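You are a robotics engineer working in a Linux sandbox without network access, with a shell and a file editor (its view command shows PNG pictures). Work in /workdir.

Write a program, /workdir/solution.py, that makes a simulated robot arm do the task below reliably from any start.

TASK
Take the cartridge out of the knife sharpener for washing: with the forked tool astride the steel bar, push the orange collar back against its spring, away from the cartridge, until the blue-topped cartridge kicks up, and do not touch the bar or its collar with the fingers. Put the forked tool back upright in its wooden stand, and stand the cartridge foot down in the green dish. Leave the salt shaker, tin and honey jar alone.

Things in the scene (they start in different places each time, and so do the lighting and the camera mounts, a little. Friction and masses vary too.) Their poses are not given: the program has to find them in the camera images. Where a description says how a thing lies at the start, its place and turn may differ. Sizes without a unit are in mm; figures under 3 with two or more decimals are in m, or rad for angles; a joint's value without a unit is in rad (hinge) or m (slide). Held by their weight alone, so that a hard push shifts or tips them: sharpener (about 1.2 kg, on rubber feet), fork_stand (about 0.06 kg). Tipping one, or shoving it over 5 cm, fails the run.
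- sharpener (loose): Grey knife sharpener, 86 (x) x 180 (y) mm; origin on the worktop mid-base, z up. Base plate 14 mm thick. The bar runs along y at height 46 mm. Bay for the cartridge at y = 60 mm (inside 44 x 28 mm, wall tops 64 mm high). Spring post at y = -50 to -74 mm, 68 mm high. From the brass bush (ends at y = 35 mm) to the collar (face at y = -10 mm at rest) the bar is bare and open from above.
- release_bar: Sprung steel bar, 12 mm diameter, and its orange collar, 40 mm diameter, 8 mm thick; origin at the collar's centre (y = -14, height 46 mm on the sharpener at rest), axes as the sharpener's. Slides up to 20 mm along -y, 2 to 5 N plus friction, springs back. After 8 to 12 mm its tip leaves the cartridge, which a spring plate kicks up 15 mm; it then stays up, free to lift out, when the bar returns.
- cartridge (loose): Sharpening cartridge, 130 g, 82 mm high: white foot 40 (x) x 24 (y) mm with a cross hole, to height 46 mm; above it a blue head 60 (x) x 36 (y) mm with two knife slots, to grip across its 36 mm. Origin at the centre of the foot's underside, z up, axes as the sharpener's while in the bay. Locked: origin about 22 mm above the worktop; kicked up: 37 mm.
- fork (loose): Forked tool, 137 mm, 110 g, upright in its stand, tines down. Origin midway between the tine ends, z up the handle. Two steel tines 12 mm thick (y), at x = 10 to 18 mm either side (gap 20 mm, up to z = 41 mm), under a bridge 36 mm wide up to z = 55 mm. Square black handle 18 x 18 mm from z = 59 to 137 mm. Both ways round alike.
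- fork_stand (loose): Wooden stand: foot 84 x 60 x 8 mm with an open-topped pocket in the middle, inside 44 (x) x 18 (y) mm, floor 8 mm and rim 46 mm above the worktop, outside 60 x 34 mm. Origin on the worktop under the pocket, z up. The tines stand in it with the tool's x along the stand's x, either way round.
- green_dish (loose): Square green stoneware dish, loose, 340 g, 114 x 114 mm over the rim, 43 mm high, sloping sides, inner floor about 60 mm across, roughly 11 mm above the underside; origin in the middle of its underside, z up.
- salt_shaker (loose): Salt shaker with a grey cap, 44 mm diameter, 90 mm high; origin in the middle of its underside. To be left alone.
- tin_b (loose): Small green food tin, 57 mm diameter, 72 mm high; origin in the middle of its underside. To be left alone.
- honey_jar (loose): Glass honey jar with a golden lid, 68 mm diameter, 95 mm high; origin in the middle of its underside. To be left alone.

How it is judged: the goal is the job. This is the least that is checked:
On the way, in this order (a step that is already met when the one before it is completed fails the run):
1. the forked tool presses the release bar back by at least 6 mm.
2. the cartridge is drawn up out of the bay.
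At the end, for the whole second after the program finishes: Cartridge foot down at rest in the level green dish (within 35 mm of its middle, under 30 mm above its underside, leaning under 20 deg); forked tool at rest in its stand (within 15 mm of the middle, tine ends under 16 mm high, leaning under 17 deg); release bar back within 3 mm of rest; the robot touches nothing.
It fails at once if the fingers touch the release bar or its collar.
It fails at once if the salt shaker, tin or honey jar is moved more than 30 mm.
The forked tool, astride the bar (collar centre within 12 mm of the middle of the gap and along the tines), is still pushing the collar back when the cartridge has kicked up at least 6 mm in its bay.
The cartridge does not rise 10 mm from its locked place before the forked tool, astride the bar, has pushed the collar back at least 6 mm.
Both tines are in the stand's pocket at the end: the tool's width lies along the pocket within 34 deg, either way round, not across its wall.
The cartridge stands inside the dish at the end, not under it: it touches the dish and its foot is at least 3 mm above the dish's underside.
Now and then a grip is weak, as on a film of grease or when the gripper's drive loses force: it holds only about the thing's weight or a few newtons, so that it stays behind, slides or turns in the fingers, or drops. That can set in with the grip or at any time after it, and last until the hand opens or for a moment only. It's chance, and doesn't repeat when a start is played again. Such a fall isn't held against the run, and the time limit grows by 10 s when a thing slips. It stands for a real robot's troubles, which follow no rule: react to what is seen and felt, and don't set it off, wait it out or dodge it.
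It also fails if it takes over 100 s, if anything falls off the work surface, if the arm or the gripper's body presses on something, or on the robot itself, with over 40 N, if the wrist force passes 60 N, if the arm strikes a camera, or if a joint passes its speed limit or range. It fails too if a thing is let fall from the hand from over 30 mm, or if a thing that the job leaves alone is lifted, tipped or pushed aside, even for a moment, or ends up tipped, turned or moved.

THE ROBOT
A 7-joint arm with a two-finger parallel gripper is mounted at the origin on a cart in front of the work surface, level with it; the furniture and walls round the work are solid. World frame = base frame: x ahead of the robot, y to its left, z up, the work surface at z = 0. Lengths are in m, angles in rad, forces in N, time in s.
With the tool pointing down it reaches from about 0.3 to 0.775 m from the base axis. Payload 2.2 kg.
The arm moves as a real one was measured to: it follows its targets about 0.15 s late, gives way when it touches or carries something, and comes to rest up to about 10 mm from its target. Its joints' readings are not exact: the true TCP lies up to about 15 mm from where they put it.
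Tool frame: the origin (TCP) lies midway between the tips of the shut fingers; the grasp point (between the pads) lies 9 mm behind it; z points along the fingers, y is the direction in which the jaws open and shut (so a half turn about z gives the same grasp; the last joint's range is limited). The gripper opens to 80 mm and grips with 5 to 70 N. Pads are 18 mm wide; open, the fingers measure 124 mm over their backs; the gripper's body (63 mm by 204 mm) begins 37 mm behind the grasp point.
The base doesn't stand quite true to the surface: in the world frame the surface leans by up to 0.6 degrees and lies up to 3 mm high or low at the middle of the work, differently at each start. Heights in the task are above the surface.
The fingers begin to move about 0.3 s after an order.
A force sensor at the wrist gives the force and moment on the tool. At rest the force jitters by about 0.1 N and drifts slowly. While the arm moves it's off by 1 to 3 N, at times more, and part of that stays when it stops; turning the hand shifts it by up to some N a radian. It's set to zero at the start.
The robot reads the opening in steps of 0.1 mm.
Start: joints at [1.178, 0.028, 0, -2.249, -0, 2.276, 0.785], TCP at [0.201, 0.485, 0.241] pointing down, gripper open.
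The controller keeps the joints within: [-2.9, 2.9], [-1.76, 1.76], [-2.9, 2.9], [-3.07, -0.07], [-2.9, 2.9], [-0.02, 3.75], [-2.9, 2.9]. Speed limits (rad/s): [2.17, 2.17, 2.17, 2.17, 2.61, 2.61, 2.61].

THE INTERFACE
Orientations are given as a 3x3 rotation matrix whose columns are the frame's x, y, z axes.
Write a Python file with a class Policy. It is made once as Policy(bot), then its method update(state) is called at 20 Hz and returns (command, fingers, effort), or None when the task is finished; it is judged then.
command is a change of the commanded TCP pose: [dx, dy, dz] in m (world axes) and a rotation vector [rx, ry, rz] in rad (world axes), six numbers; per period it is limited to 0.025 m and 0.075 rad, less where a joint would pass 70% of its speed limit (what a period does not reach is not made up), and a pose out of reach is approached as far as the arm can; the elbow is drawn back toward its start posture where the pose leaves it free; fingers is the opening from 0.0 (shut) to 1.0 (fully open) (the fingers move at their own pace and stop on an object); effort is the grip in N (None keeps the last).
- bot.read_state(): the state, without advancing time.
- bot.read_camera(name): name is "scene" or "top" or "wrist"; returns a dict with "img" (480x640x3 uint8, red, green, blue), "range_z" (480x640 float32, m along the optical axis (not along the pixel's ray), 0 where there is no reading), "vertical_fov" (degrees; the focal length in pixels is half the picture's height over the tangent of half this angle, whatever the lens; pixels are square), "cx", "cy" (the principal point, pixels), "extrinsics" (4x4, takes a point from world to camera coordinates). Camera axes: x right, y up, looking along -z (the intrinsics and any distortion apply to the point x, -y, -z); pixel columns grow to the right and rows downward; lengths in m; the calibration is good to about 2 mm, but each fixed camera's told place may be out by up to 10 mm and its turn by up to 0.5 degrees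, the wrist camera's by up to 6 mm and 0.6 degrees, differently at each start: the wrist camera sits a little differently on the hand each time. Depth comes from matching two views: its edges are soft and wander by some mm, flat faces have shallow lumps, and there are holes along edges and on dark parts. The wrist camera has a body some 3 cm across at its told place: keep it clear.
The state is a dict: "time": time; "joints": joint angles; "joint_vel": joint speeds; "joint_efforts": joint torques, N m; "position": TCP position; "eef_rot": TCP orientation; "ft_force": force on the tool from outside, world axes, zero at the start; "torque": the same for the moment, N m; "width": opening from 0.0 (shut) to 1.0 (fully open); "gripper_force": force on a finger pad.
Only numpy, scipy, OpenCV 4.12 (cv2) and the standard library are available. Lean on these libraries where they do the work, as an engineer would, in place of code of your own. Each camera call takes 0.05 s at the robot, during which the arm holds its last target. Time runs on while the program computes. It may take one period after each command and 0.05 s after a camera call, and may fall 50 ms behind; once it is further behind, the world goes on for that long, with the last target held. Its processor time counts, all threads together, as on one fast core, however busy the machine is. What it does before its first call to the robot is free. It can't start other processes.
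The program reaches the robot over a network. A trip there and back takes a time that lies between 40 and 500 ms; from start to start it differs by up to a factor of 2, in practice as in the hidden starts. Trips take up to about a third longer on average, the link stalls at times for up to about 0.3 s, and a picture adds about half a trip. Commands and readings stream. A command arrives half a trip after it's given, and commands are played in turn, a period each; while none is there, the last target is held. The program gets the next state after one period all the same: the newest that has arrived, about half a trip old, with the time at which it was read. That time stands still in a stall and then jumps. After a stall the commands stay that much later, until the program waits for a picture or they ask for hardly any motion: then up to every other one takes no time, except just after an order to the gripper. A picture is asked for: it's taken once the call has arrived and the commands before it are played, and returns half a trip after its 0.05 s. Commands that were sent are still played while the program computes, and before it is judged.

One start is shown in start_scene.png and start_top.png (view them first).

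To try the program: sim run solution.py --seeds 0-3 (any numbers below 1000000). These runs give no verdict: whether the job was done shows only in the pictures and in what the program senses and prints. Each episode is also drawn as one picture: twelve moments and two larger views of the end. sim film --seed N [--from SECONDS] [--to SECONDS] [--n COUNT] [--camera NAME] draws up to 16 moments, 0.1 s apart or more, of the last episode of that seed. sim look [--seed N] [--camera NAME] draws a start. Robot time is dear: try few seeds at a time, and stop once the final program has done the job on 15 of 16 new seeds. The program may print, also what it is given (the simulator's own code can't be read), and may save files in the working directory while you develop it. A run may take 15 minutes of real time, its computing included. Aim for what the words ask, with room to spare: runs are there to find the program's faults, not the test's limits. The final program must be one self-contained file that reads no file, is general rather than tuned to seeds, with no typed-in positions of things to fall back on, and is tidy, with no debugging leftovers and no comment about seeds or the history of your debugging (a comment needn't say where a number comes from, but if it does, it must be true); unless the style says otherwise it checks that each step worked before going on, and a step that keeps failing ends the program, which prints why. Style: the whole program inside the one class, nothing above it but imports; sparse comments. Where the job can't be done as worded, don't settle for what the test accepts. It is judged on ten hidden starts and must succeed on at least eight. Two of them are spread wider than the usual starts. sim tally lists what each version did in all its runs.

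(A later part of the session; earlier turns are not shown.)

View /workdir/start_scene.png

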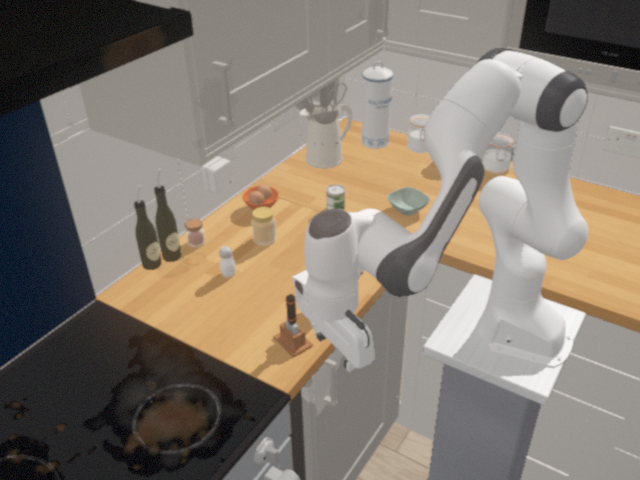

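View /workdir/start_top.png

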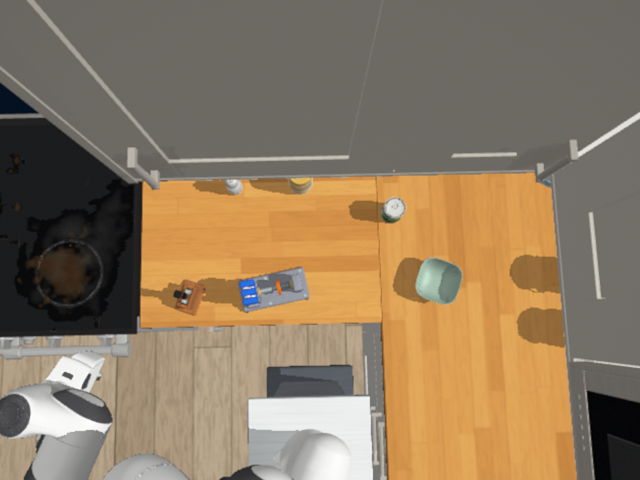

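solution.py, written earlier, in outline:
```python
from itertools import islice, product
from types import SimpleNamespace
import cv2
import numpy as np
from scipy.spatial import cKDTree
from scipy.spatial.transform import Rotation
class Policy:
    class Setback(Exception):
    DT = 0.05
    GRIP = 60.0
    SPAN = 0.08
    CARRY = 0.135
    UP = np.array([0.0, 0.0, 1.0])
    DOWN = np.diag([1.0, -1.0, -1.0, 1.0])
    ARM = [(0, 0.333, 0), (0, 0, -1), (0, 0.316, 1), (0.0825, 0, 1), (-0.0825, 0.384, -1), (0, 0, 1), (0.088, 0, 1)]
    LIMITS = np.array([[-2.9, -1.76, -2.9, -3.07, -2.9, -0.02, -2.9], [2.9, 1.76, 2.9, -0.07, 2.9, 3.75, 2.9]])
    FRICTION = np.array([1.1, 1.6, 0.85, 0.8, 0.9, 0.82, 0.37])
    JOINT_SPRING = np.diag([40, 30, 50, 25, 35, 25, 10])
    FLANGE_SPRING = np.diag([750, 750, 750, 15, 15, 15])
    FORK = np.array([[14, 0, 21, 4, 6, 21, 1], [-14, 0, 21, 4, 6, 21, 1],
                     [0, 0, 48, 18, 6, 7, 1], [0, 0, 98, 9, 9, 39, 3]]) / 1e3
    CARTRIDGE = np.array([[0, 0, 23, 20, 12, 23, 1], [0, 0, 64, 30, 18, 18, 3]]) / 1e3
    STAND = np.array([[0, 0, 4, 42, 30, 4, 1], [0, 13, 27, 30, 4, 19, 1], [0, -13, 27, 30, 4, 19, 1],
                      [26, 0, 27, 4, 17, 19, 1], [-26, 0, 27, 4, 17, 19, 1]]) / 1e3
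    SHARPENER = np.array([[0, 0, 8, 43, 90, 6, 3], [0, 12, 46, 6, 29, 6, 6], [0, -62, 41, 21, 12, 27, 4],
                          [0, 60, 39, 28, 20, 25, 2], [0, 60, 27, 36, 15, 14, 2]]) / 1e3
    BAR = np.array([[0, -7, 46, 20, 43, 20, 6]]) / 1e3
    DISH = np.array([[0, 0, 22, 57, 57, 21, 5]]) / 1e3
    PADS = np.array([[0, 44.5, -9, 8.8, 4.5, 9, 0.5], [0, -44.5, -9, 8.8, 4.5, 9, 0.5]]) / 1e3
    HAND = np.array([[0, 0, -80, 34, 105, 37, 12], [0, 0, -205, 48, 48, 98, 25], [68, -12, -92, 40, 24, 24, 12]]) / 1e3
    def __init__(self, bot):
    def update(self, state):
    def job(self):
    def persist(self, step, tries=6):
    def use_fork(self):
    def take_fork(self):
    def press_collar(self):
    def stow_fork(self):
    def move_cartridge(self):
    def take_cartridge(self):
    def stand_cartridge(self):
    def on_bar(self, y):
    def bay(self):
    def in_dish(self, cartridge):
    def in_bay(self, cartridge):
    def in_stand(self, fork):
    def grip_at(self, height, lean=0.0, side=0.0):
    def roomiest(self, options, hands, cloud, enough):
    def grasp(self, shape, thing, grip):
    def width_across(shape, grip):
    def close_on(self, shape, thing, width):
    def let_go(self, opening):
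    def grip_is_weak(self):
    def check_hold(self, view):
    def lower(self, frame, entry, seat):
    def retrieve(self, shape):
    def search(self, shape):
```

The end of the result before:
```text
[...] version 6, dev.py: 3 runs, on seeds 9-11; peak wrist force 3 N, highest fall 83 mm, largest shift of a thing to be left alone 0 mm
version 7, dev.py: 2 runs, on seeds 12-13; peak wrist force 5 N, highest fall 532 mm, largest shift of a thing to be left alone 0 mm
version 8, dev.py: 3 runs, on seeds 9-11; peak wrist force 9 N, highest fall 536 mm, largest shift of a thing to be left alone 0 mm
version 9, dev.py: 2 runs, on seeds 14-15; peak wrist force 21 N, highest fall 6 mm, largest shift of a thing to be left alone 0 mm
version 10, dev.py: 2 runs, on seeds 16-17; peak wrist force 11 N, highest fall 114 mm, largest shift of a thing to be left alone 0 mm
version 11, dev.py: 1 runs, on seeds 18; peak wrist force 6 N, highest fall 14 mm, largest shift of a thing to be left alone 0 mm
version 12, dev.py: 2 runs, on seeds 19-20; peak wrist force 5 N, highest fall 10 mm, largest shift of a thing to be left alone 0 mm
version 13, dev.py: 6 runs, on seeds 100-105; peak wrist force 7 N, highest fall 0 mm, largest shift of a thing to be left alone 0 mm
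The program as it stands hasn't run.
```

```bash
cd /workdir && sed -n 1000,1100p solution.py; grep -l "not fully" data/*.txt; cat data/run27.txt | tail -40; cat show2.py; cat devtail.py
```

```text
                    corner = centre.copy()
                    corner[[b, c]] += sb * core[b], sc * core[c]
                    ray = eye - corner
                    if (ray[b] * sb > 0) == (ray[c] * sc > 0):
                        continue
                    n = np.zeros(3)
                    n[[b, c]] = sb * abs(ray[c]), sc * abs(ray[b])
                    n /= np.linalg.norm(n)
                    points.append(corner + radius * n + along[:, None] * np.eye(3)[a])
                    normals.append(np.tile(n, (len(along), 1)))
        q, n = np.vstack(points), np.vstack(normals)
        world = q @ T[:3, :3].T + T[:3, 3]
        pixel, depth = self.project(view, world)
        across = self.project(view, world + 1e-4 * n @ T[:3, :3].T)[0] - pixel
        scale = np.linalg.norm(across, axis=1)
        steps = np.arange(-6, 6.1, 0.5)
        line = (pixel[:, None] + steps[:, None] * (across / scale[:, None])[:, None]).astype(np.float32)
        tone = cv2.remap(view.tone, line, None, cv2.INTER_LINEAR, borderMode=cv2.BORDER_REPLICATE)
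        seen = cv2.remap(view.depth, line, None, cv2.INTER_NEAREST)
        contrast = np.linalg.norm(tone[:, 4:] - tone[:, :-4], axis=2)
        peak = (contrast * np.exp(-(steps[2:-2] / 5) ** 2)).argmax(1)
        good = ((contrast.max(1) > 1) & (seen[:, -1] > depth + 0.003) & (seen[:, 0] > depth - 0.025)
                & (seen[:, 0] < depth + 0.012))
        return q[good], n[good], (steps[2:-2][peak] * 1e-4 / scale)[good]

    def fit(self, view, mask, shape, T, free=(0, 1, 2, 3, 4, 5), reach=0.012):
        """Fit a shape to the depth points and the colour edges; returns its pose and the area it explains."""
        points = view.cloud[mask & view.solid].astype(float)
        q = self.local(T, points)
        low, high = (shape[:, :3] - shape[:, 3:6]).min(0), (shape[:, :3] + shape[:, 3:6]).max(0)
        points = points[((q > low - reach) & (q < high + reach)).all(1)]
        stride = len(points) // 1500 + 1
        points, free = points[::stride], list(free)
        if len(points) < 30:
            return T, 0.0
        damping = np.diag([1, 1, 1, 2e-3, 2e-3, 2e-3])[np.ix_(free, free)]
        for gate in np.r_[np.geomspace(reach, 0.003, 7), [0.0025] * 4]:
            q = self.local(T, points)
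            d, n = self.distance(shape, q)
            facing = np.einsum("ij,ij->i", n, self.local(T, view.eye[:3, 3]) - q) > -0.01
            w = facing * np.maximum(1 - (d / gate) ** 2, 0) ** 2
            area = stride * (w * (self.project(view, points)[1] / view.focal) ** 2).sum()
            if gate < 0.004:
                edge, normal, offset = self.outline(view, shape, T)
                q, n, d = np.vstack([q, edge]), np.vstack([n, normal]), np.r_[d, offset]
                w = np.r_[w, 6 * np.maximum(1 - (offset / gate) ** 2, 0) ** 2]
            J = np.hstack([n, np.cross(q, n)])[:, free]
            move = np.zeros(6)
            move[free] = np.linalg.solve(J.T @ (w[:, None] * J) + damping, J.T @ (w * d))
            T = T @ self.pose(move[:3], move[3:])
        return T, area

    def worktop(self, view, near, radius):
        """Frame on the worktop below `near`, z along its normal."""
        points = view.cloud[::5, ::5][view.solid[::5, ::5]].astype(float)
        points = points[(np.linalg.norm(points[:, :2] - near[:2], axis=1) < radius) & (abs(points[:, 2]) < 0.04)]
        if len(points) < 50:
            raise self.Setback("the worktop is not in view")
        A = np.c_[points[:, :2] - near[:2], np.ones(len(points))]
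        c = np.array([0, 0, np.percentile(points[:, 2], 35)])
        for gate in (0.008, 0.005, 0.004, 0.003, 0.002, 0.002):
            on = abs(A @ c - points[:, 2]) < gate
            c = np.linalg.lstsq(A[on], points[on, 2], rcond=None)[0]
        return self.pose([near[0], near[1], c[2]], [c[1], -c[0], 0])
 25.1 travel 2.5s tip [ 331. -279.  141.] err [ 1.9 -2.2  1.3] [-0.2 -0.2  0.6] q [-0.34 -0.27 -0.35 -2.58 -0.14  2.33 -0.17]
 25.1   pic 9 FORK [328.7, -277.4, 138.2, -1.2, 0.2, 22.4] moved [-0.0, -0.2, 0.1, -0.1, 0.0, -0.7]
 25.1   in_hand [0.5, 0.1, -100.9, -0.2, 0.1, 1.0] gf 59.9 w 17.5
 25.1   pic 9 STAND [331.2, -284.6, 6.0, -1.6, -0.1, 23.1]
 26.6 slide 1.5s True tip [ 331. -283.   71.] err [-0.1  0.   3.2] [ 0.  -0.1 -0.2] F [-0.6  0.7 -1.4]
 26.6   pic 10 FORK [331.4, -283.3, 65.3, -1.7, -0.1, 24.1] moved [0.3, -0.1, -0.1, -0.1, -0.2, 0.8]
 26.6   in_hand [0.8, -0.0, -100.9, -0.3, -0.1, 1.8] gf 59.9 w 17.5
 26.6   pic 10 STAND [331.3, -282.1, 5.9, -1.4, -0.1, 23.3]
 27.9 slide 1.3s True tip [ 331. -281.   58.] err [-0.1 -0.3  1.9] [ 0.   0.1 -0. ] F [-0.9  0.3 -0.7]
 29.5 slide 1.6s True tip [ 331. -282.   14.] err [-0.3  0.3  0.5] [ 0.1  0.1 -0. ] F [-0.5  0.1  0.2]
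 31.5 slide 0.9s True tip [ 330. -279.  171.] err [-1.4  0.4 -3.3] [ 0.   0.5 -0.1] F [-0.3  0.   1.4]
 31.5   pic 11 STAND [331.0, -282.3, 6.0, -1.5, -0.0, 23.2]
 31.5   pic 11 FORK [331.1, -284.1, 14.2, -1.8, -0.2, 23.2] seat [-0.6, -2.0, 8.1, -0.3, -0.1, 0.0]
 34.0 travel 2.4s tip [519.  77. 175.] err [ 0.6 -2.9  2.3] [-0.4 -0.2 -0.8] q [-0.17  0.15  0.32 -2.31 -0.09  2.46  1.29]
 34.0   pic 12 SHARPENER [545.8, 23.8, 6.7, -0.7, -1.3, -17.0]
 35.7 travel 1.7s tip [561.  85. 142.] err [-2.3 -0.5  0.8] [ 0.1  0.2 -0.1] q [-0.03  0.31  0.19 -2.17 -0.13  2.49  1.33]
 35.7   pic 13 SHARPENER [545.2, 24.4, 6.2, -0.5, -1.2, -17.0]
 37.0 slide 1.3s True tip [561.  85. 108.] err [-1.1 -0.3 -0.7] [-0.3  0.1  0.1] F [-1.2  0.5  0.1]
 37.7 slide 0.8s True tip [561.  84.  96.] err [ 0.4 -0.1  0.3] [ 0.  -0.3  0. ] F [-1.1  0.8  0.5]
 40.0 slide 1.4s True tip [562.  84.  86.] err [-0.1 -0.2  0.8] [0.  0.1 0. ] F [-1.3  0.4 -1.1]
 40.0   pic 14 CARTRIDGE [561.4, 85.8, 86.4, 0.5, -1.7, -17.0] moved [-1.1, 1.2, 0.1, 0.8, 0.1, 0.3]
 40.0   in_hand [-0.5, 1.2, -52.4, 0.9, -0.2, 0.2] gf 59.8 w 35.5
 40.3 slide 0.3s True tip [562.  86.  86.] err [ 0.4 -0.2 -0.4] [-0.  0.  0.] F [-1.   0.6 -1.2]
 40.9 slide 0.6s True tip [522.  80. 117.] err [-20.9  -3.2  16.2] [-0.1 -0.4  0. ] F [-0.   1.4 -1.3]
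 42.1 travel 1.2s tip [418. 198. 117.] err [ 1.3 -2.2  1.6] [ 0.4  0.  -0.6] q [ 0.31  0.01  0.14 -2.49 -0.03  2.48  1.57]
 42.1   pic 15 CARTRIDGE [415.7, 199.8, 115.5, -0.9, 0.4, -17.9] moved [0.0, -0.2, 0.1, -0.2, 0.0, -0.1]
 42.1   in_hand [-0.4, 0.9, -52.3, 0.8, -0.2, 0.1] gf 59.8 w 35.5
 42.5 slide 0.5s True tip [418. 198. 121.] err [0.8 0.5 5.7] [ 0.4  0.  -0.1] F [-1.2  0.8 -0.9]
 43.1 travel 0.6s tip [421. 217. 121.] err [ 2.  -0.7  1.6] [ 0.1 -0.5 -0.1] q [ 0.35  0.01  0.13 -2.48 -0.03  2.49  1.61]
 43.1   pic 16 CARTRIDGE [418.6, 218.7, 118.8, -0.3, -0.7, -18.1] moved [0.0, 0.0, 0.0, 0.0, -0.0, 0.1]
 43.1   in_hand [-0.4, 1.0, -52.3, 0.8, -0.2, 0.2] gf 59.8 w 35.5
 43.1   dish [472.2, 200.5, 6.7, -0.0, -1.2, -18.2]
 45.5 slide 2.5s True tip [471. 201.  42.] err [-1.8  0.2  0.9] [-0.   0.1  0. ] F [-1.1  0.9 -1.3]
 45.5   pic 17 CARTRIDGE [472.4, 200.0, 41.4, -0.2, -1.4, -18.2] moved [0.0, -0.3, -0.1, -0.2, -0.1, 0.0]
 45.5   in_hand [-0.4, 0.7, -52.4, 0.6, -0.2, 0.2] gf 59.8 w 35.5
 46.9 slide 1.3s False tip [472. 200.  18.] err [-0.7  0.3 -0.2] [ 0.1 -0.   0.1] F [-3.2 -0.1  4.6]
 49.1   pic 18 CARTRIDGE [473.2, 200.4, 18.6, 1.9, -2.1, -18.3] moved [0.6, -0.2, -0.1, 2.1, -0.5, 0.0]
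 51.4 slide 1.1s True tip [470. 201. 151.] err [0.3 0.3 0.8] [ 0.   0.1 -0.1] F [-1.2  1.   0.3]
 51.4   pic 19 CARTRIDGE [474.4, 198.6, 18.9, 1.6, -1.8, -18.3] moved [1.7, -1.4, 0.3, -0.4, 0.3, -0.0]
 51.4   IN_DISH [2.9, -1.1, 12.2, 1.6, -0.3, -0.1]
import sys
from util import *
from solution import Policy
from a2 import draw
p=Policy(None);o=[]
for a in sys.argv[1:]:
    k,*idx=a.split(',');log,pics=pickle.load(open('data/run%s.pkl'%k,'rb'))
    for i in map(int,idx):
        q=pics[i];im=np.ascontiguousarray(q['shot']['img'][...,::-1])
        if q['fits']:
            v=p.unpack(q['shot'],q['eye'])
            for n,T in dict(q['fits']).items(): draw(p,im,v,getattr(p,n),T,1,(0,255,0) if n[0]=='S' else (255,255,0))
        cv2.putText(im,'run%s %d t=%.1f'%(k,i,q['t']),(5,25),0,.8,(255,255,255),2);o.append(im)
o+=[o[0]*0]*(-len(o)%3)
cv2.imwrite('m.png',np.vstack([np.hstack(o[i:i+3]) for i in range(0,len(o),3)]))

import pickle, glob, os, time
_P=Policy
def _f(T): return np.round(np.r_[T[:3,3]*1e3,np.degrees(Rotation.from_matrix(T[:3,:3]).as_rotvec())],1).tolist()
class _Bot:
    def __init__(s,b,p): s.b=b;s.p=p
    def read_state(s): return s.b.read_state()
    def read_camera(s,n):
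        c=s.b.read_camera(n); s.p.pics.append(dict(name=n,shot={**c,'range_z':c['range_z'].astype('f2' if n=='wrist' else 'f4')},t=s.p.state['time'],fits=[],state=s.p.state)); return c
class Policy(_P):
    def __init__(s,bot):
        s.pics=[];s.log=[];s.ev=[]
        super().__init__(_Bot(bot,s))
    def say(s,*a):
        if not s.ev:
            k=len(glob.glob('data/run*.txt'))
            while True:
                try: s.f=open('data/run%d.txt'%k,'x');break
                except FileExistsError: k+=1
            s.k=k;print('run',k)
        s.ev.append('%5.1f '%s.state['time']+' '.join(map(str,a)));s.f.write(s.ev[-1]+'\n');s.f.flush()
    def fit(s,view,mask,shape,T,*a,**k):
        R,area=super().fit(view,mask,shape,T,*a,**k)
        nm=[n for n in('FORK','STAND','SHARPENER','CARTRIDGE','PADS') if getattr(s,n) is shape][0]
        s.pics[-1]['eye']=view.eye
        if nm=='PADS': s.say('PADS',_f(R))
        return R,area
    def see_held(s,v,*a):
        r=super().see_held(v,*a); s.say('  in_hand',_f(s.DOWN@s.in_hand),'gf %.1f w %.1f'%(s.state['gripper_force'],s.state['width']*80)); return r
    def note(s,nm,T,*a):
        if T is not None: s.pics[-1]['fits'].append((nm,T))
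        s.say('  pic',len(s.pics)-1,nm,None if T is None else _f(T),*a);return T
    def track(s,v,sh,g):
        T=super().track(v,sh,g);return s.note('FORK' if sh is s.FORK else 'CARTRIDGE',T,'moved',_f(np.linalg.inv(g)@T))
    def locate(s,v,sh,g): return s.note('FORK' if sh is s.FORK else 'CARTRIDGE',super().locate(v,sh,g),'located')
    def see_stand(s,v): super().see_stand(v);s.note('STAND',s.stand)
    def see_sharpener(s,v): super().see_sharpener(v);s.note('SHARPENER',s.sharpener)
    def see_dish(s,v): super().see_dish(v);s.say('  dish',_f(s.dish))
    def see_stowed_fork(s,v): T=super().see_stowed_fork(v);return s.note('FORK',T,'seat',_f(np.linalg.inv(s.stand)@T))
    def in_dish(s,T): s.say('  IN_DISH',_f(np.linalg.inv(s.dish)@T));return super().in_dish(T)
    def plan_pick(s,v,sh,T):
        t=time.process_time();r=super().plan_pick(v,sh,T);s.say('  plan grip',_f(r.grip@s.DOWN),'att',np.degrees(s.attitude(T@r.grip)).round(),'direct',r.holder is not None,'target',_f(r.target),'%.1fs'%(time.process_time()-t));return r
    def slide(s,*a,**k):
        t=s.state['time'];r=yield from super().slide(*a,**k);e=s.error()
        s.say('slide %.1fs'%(s.state['time']-t),r,'tip',np.round(s.tip(s.ref)*1e3),'err',np.round(e[0]*1e3,1),np.round(np.degrees(e[1]),1),'F',np.round(s.state['ft_force'],1));return r
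    def travel(s,*a,**k):
        t=s.state['time'];r=yield from super().travel(*a,**k);e=s.error()
        s.say('travel %.1fs'%(s.state['time']-t),'tip',np.round(s.tip(s.ref)*1e3),'err',np.round(e[0]*1e3,1),np.round(np.degrees(e[1]),1),'q',s.state['joints'].round(2));return r
    def inject(s,r): return r
    def update(s,st):
        try: r=super().update(st)
        except Exception:
            import traceback;print(traceback.format_exc());r=None
        if st['time']>99 and len(s.log)%1000000 and not hasattr(s,'saved'): s.saved=1;pickle.dump((s.log,s.pics[:3]+s.pics[3:][-32:]),open('data/run%d.pkl'%s.k,'wb'))
        if r is None:
            pickle.dump((s.log,s.pics[:3]+s.pics[3:][-32:]),open('data/run%d.pkl'%s.k,'wb'))
            return None
        s.log.append(dict(st=st,ref=s.ref,cmd=s.cmd,tip=s.tip(s.ref),err=s.error(),held=s.held is not None,bias=s.bias.copy()))
        return s.inject(r)
```

```bash
cd /workdir && python3 show2.py 27,15,16,19; cat > d1.py <<'E'
import pickle,numpy as np,cv2
from solution import Policy
p=Policy(None)
log,pics=pickle.load(open('data/run27.pkl','rb'))
for i in (15,16):
    q=pics[i];sh=dict(q['shot']);sh['range_z']=sh['range_z'].astype('f4')
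    v=p.unpack(sh,q['eye'])
    top=p.levelled(v,p.pose([.46,.19,0]))
    Q=cv2.transform(v.cloud,np.linalg.inv(top)[:3])
    inside=p.green(v)&(abs(Q[...,2]-.026)<.023)&(np.hypot(Q[...,0],Q[...,1])<.11)
    for b in p.blobs(inside)[:3]:
        d,s=p.footprint(v.cloud[b],top);print(i,b.sum(),d[:3,3],s)
E
python3 d1.py
```

View /workdir/m.png

```text
15 30144 [0.46580297 0.20193063 0.00629424] [0.1166948601603508, 0.1303851455450058]
16 29320 [0.47221259 0.20047136 0.00671091] [0.11559893935918808, 0.11863060295581818]
Traceback (most recent call last):
  File "/workdir/show2.py", line 11, in <module>
    v=p.unpack(q['shot'],q['eye'])
  File "/workdir/solution.py", line 968, in unpack
    filled = np.where(depth > 0, depth, cv2.medianBlur(depth, 5))
                                        ~~~~~~~~~~~~~~^^^^^^^^^^
cv2.error: OpenCV(4.12.0) /io/opencv/modules/imgproc/src/median_blur.simd.hpp:887: error: (-210:Unsupported format or combination of formats)  in function 'medianBlur'
```

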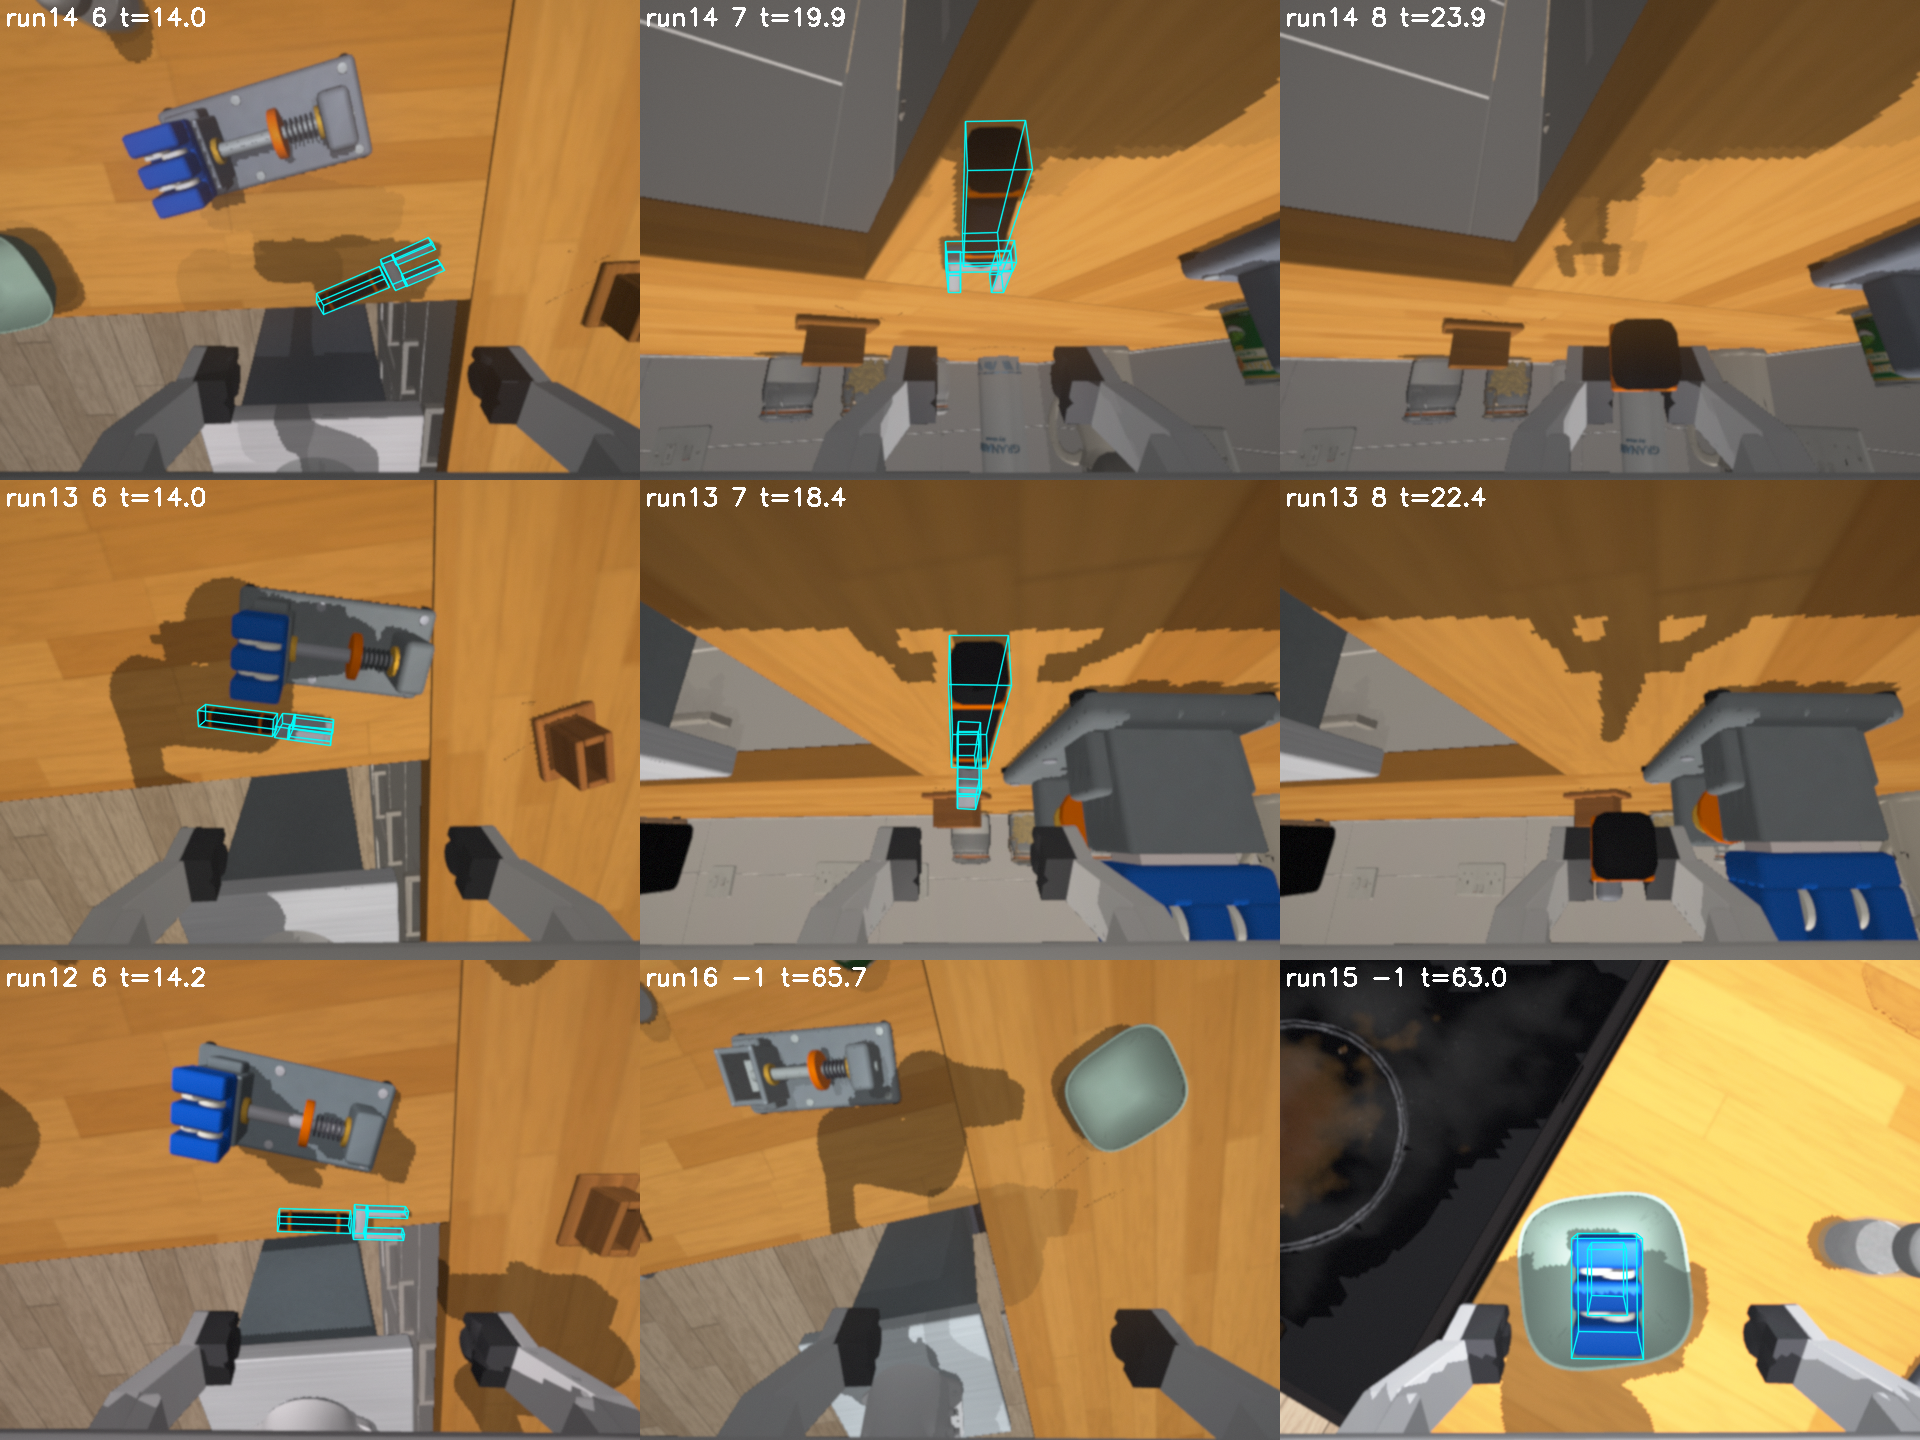

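```bash
cd /workdir && cat > d1.py <<'E'
import pickle,numpy as np,cv2,re
from solution import Policy
p=Policy(None);o=[]
for k in range(25,31):
  log,pics=pickle.load(open('data/run%d.pkl'%k,'rb'))
  L=open('data/run%d.txt'%k).read().split('\n')
  j=[n for n,l in enumerate(L) if ' dish [' in l][0]
  D=np.array(eval(L[j].split('dish')[1]))[:3]/1e3
  i0=int(re.search(r'pic (\d+)',L[j-2]).group(1))
  for i in ([i0-1,i0] if k==27 else [i0]):
    q=pics[i];sh=dict(q['shot']);sh['range_z']=sh['range_z'].astype('f4')
    v=p.unpack(sh,q['eye'])
    top=p.levelled(v,p.pose(D))
    Q=cv2.transform(v.cloud,np.linalg.inv(top)[:3])
    inside=p.green(v)&(abs(Q[...,2]-.026)<.023)&(np.hypot(Q[...,0],Q[...,1])<.11)
    for nm,m in (('raw',inside),('solid',inside&v.solid),('open',cv2.morphologyEx((inside).astype('u1'),cv2.MORPH_OPEN,np.ones((5,5)))),('so',cv2.morphologyEx((inside&v.solid).astype('u1'),cv2.MORPH_OPEN,np.ones((3,3))))):
      for b in p.blobs(m)[:1]:
        d,s=p.footprint(v.cloud[b],top);print(k,i,nm,b.sum(),(d[:3,3]*1e3).round(1),np.round(s,4))
    if k==27:
        im=sh['img'][...,::-1].copy();o.append(im.copy());im[p.blobs(inside)[0]]=(0,0,255);o.append(im)
cv2.imwrite('m.png',np.vstack([np.hstack(o[:2]),np.hstack(o[2:])]))
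E
python3 d1.py
```

View /workdir/m.png

```text
25 15 raw 37560 [ 459.9 -400.1    6.2] [0.1215 0.1247]
25 15 solid 36578 [ 463.3 -396.1    6.1] [0.1134 0.1151]
25 15 open 37558 [ 459.9 -400.1    6.2] [0.1215 0.1247]
25 15 so 36520 [ 464.  -395.7    6.1] [0.1138 0.1144]
26 15 raw 32657 [ 402.  -398.1    3.7] [0.1224 0.1266]
26 15 solid 31829 [ 403.1 -393.9    3.6] [0.1138 0.1162]
26 15 open 32647 [ 402.6 -400.     3.7] [0.1215 0.1272]
26 15 so 31801 [ 403.2 -393.6    3.6] [0.1124 0.1146]
27 15 raw 30144 [465.8 201.9   6.3] [0.1167 0.1304]
27 15 solid 29460 [473.4 200.7   6.5] [0.1143 0.1149]
27 15 open 29221 [466.2 201.4   6.3] [0.1154 0.1295]
27 15 so 29286 [473.2 199.9   6.5] [0.1128 0.1148]
27 16 raw 29320 [472.2 200.5   6.7] [0.1156 0.1186]
27 16 solid 28713 [473.6 200.7   6.7] [0.1124 0.1147]
27 16 open 28623 [473.2 199.7   6.7] [0.1155 0.1174]
27 16 so 28481 [474.4 200.4   6.8] [0.1119 0.1132]
28 15 raw 25516 [ 331.6 -358.6    2.2] [0.1176 0.1249]
28 15 solid 24864 [ 332.8 -355.6    2.2] [0.1138 0.1142]
28 15 open 25516 [ 331.6 -358.6    2.2] [0.1176 0.1249]
28 15 so 24835 [ 333.3 -356.1    2.2] [0.1131 0.1138]
29 15 raw 34648 [ 365.3 -275.8    5.3] [0.1203 0.1229]
29 15 solid 33731 [ 368.2 -275.9    5.3] [0.1133 0.1147]
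29 15 open 34642 [ 365.3 -275.8    5.3] [0.1203 0.1229]
29 15 so 33682 [ 368.3 -276.8    5.3] [0.1117 0.1139]
30 15 raw 30743 [506.1 305.9  11. ] [0.1221 0.1228]
30 15 solid 29823 [509.5 307.1  11.1] [0.1112 0.1137]
30 15 open 30734 [506.1 305.9  11. ] [0.1221 0.1228]
30 15 so 29798 [509.5 306.8  11.1] [0.1112 0.1134]
```

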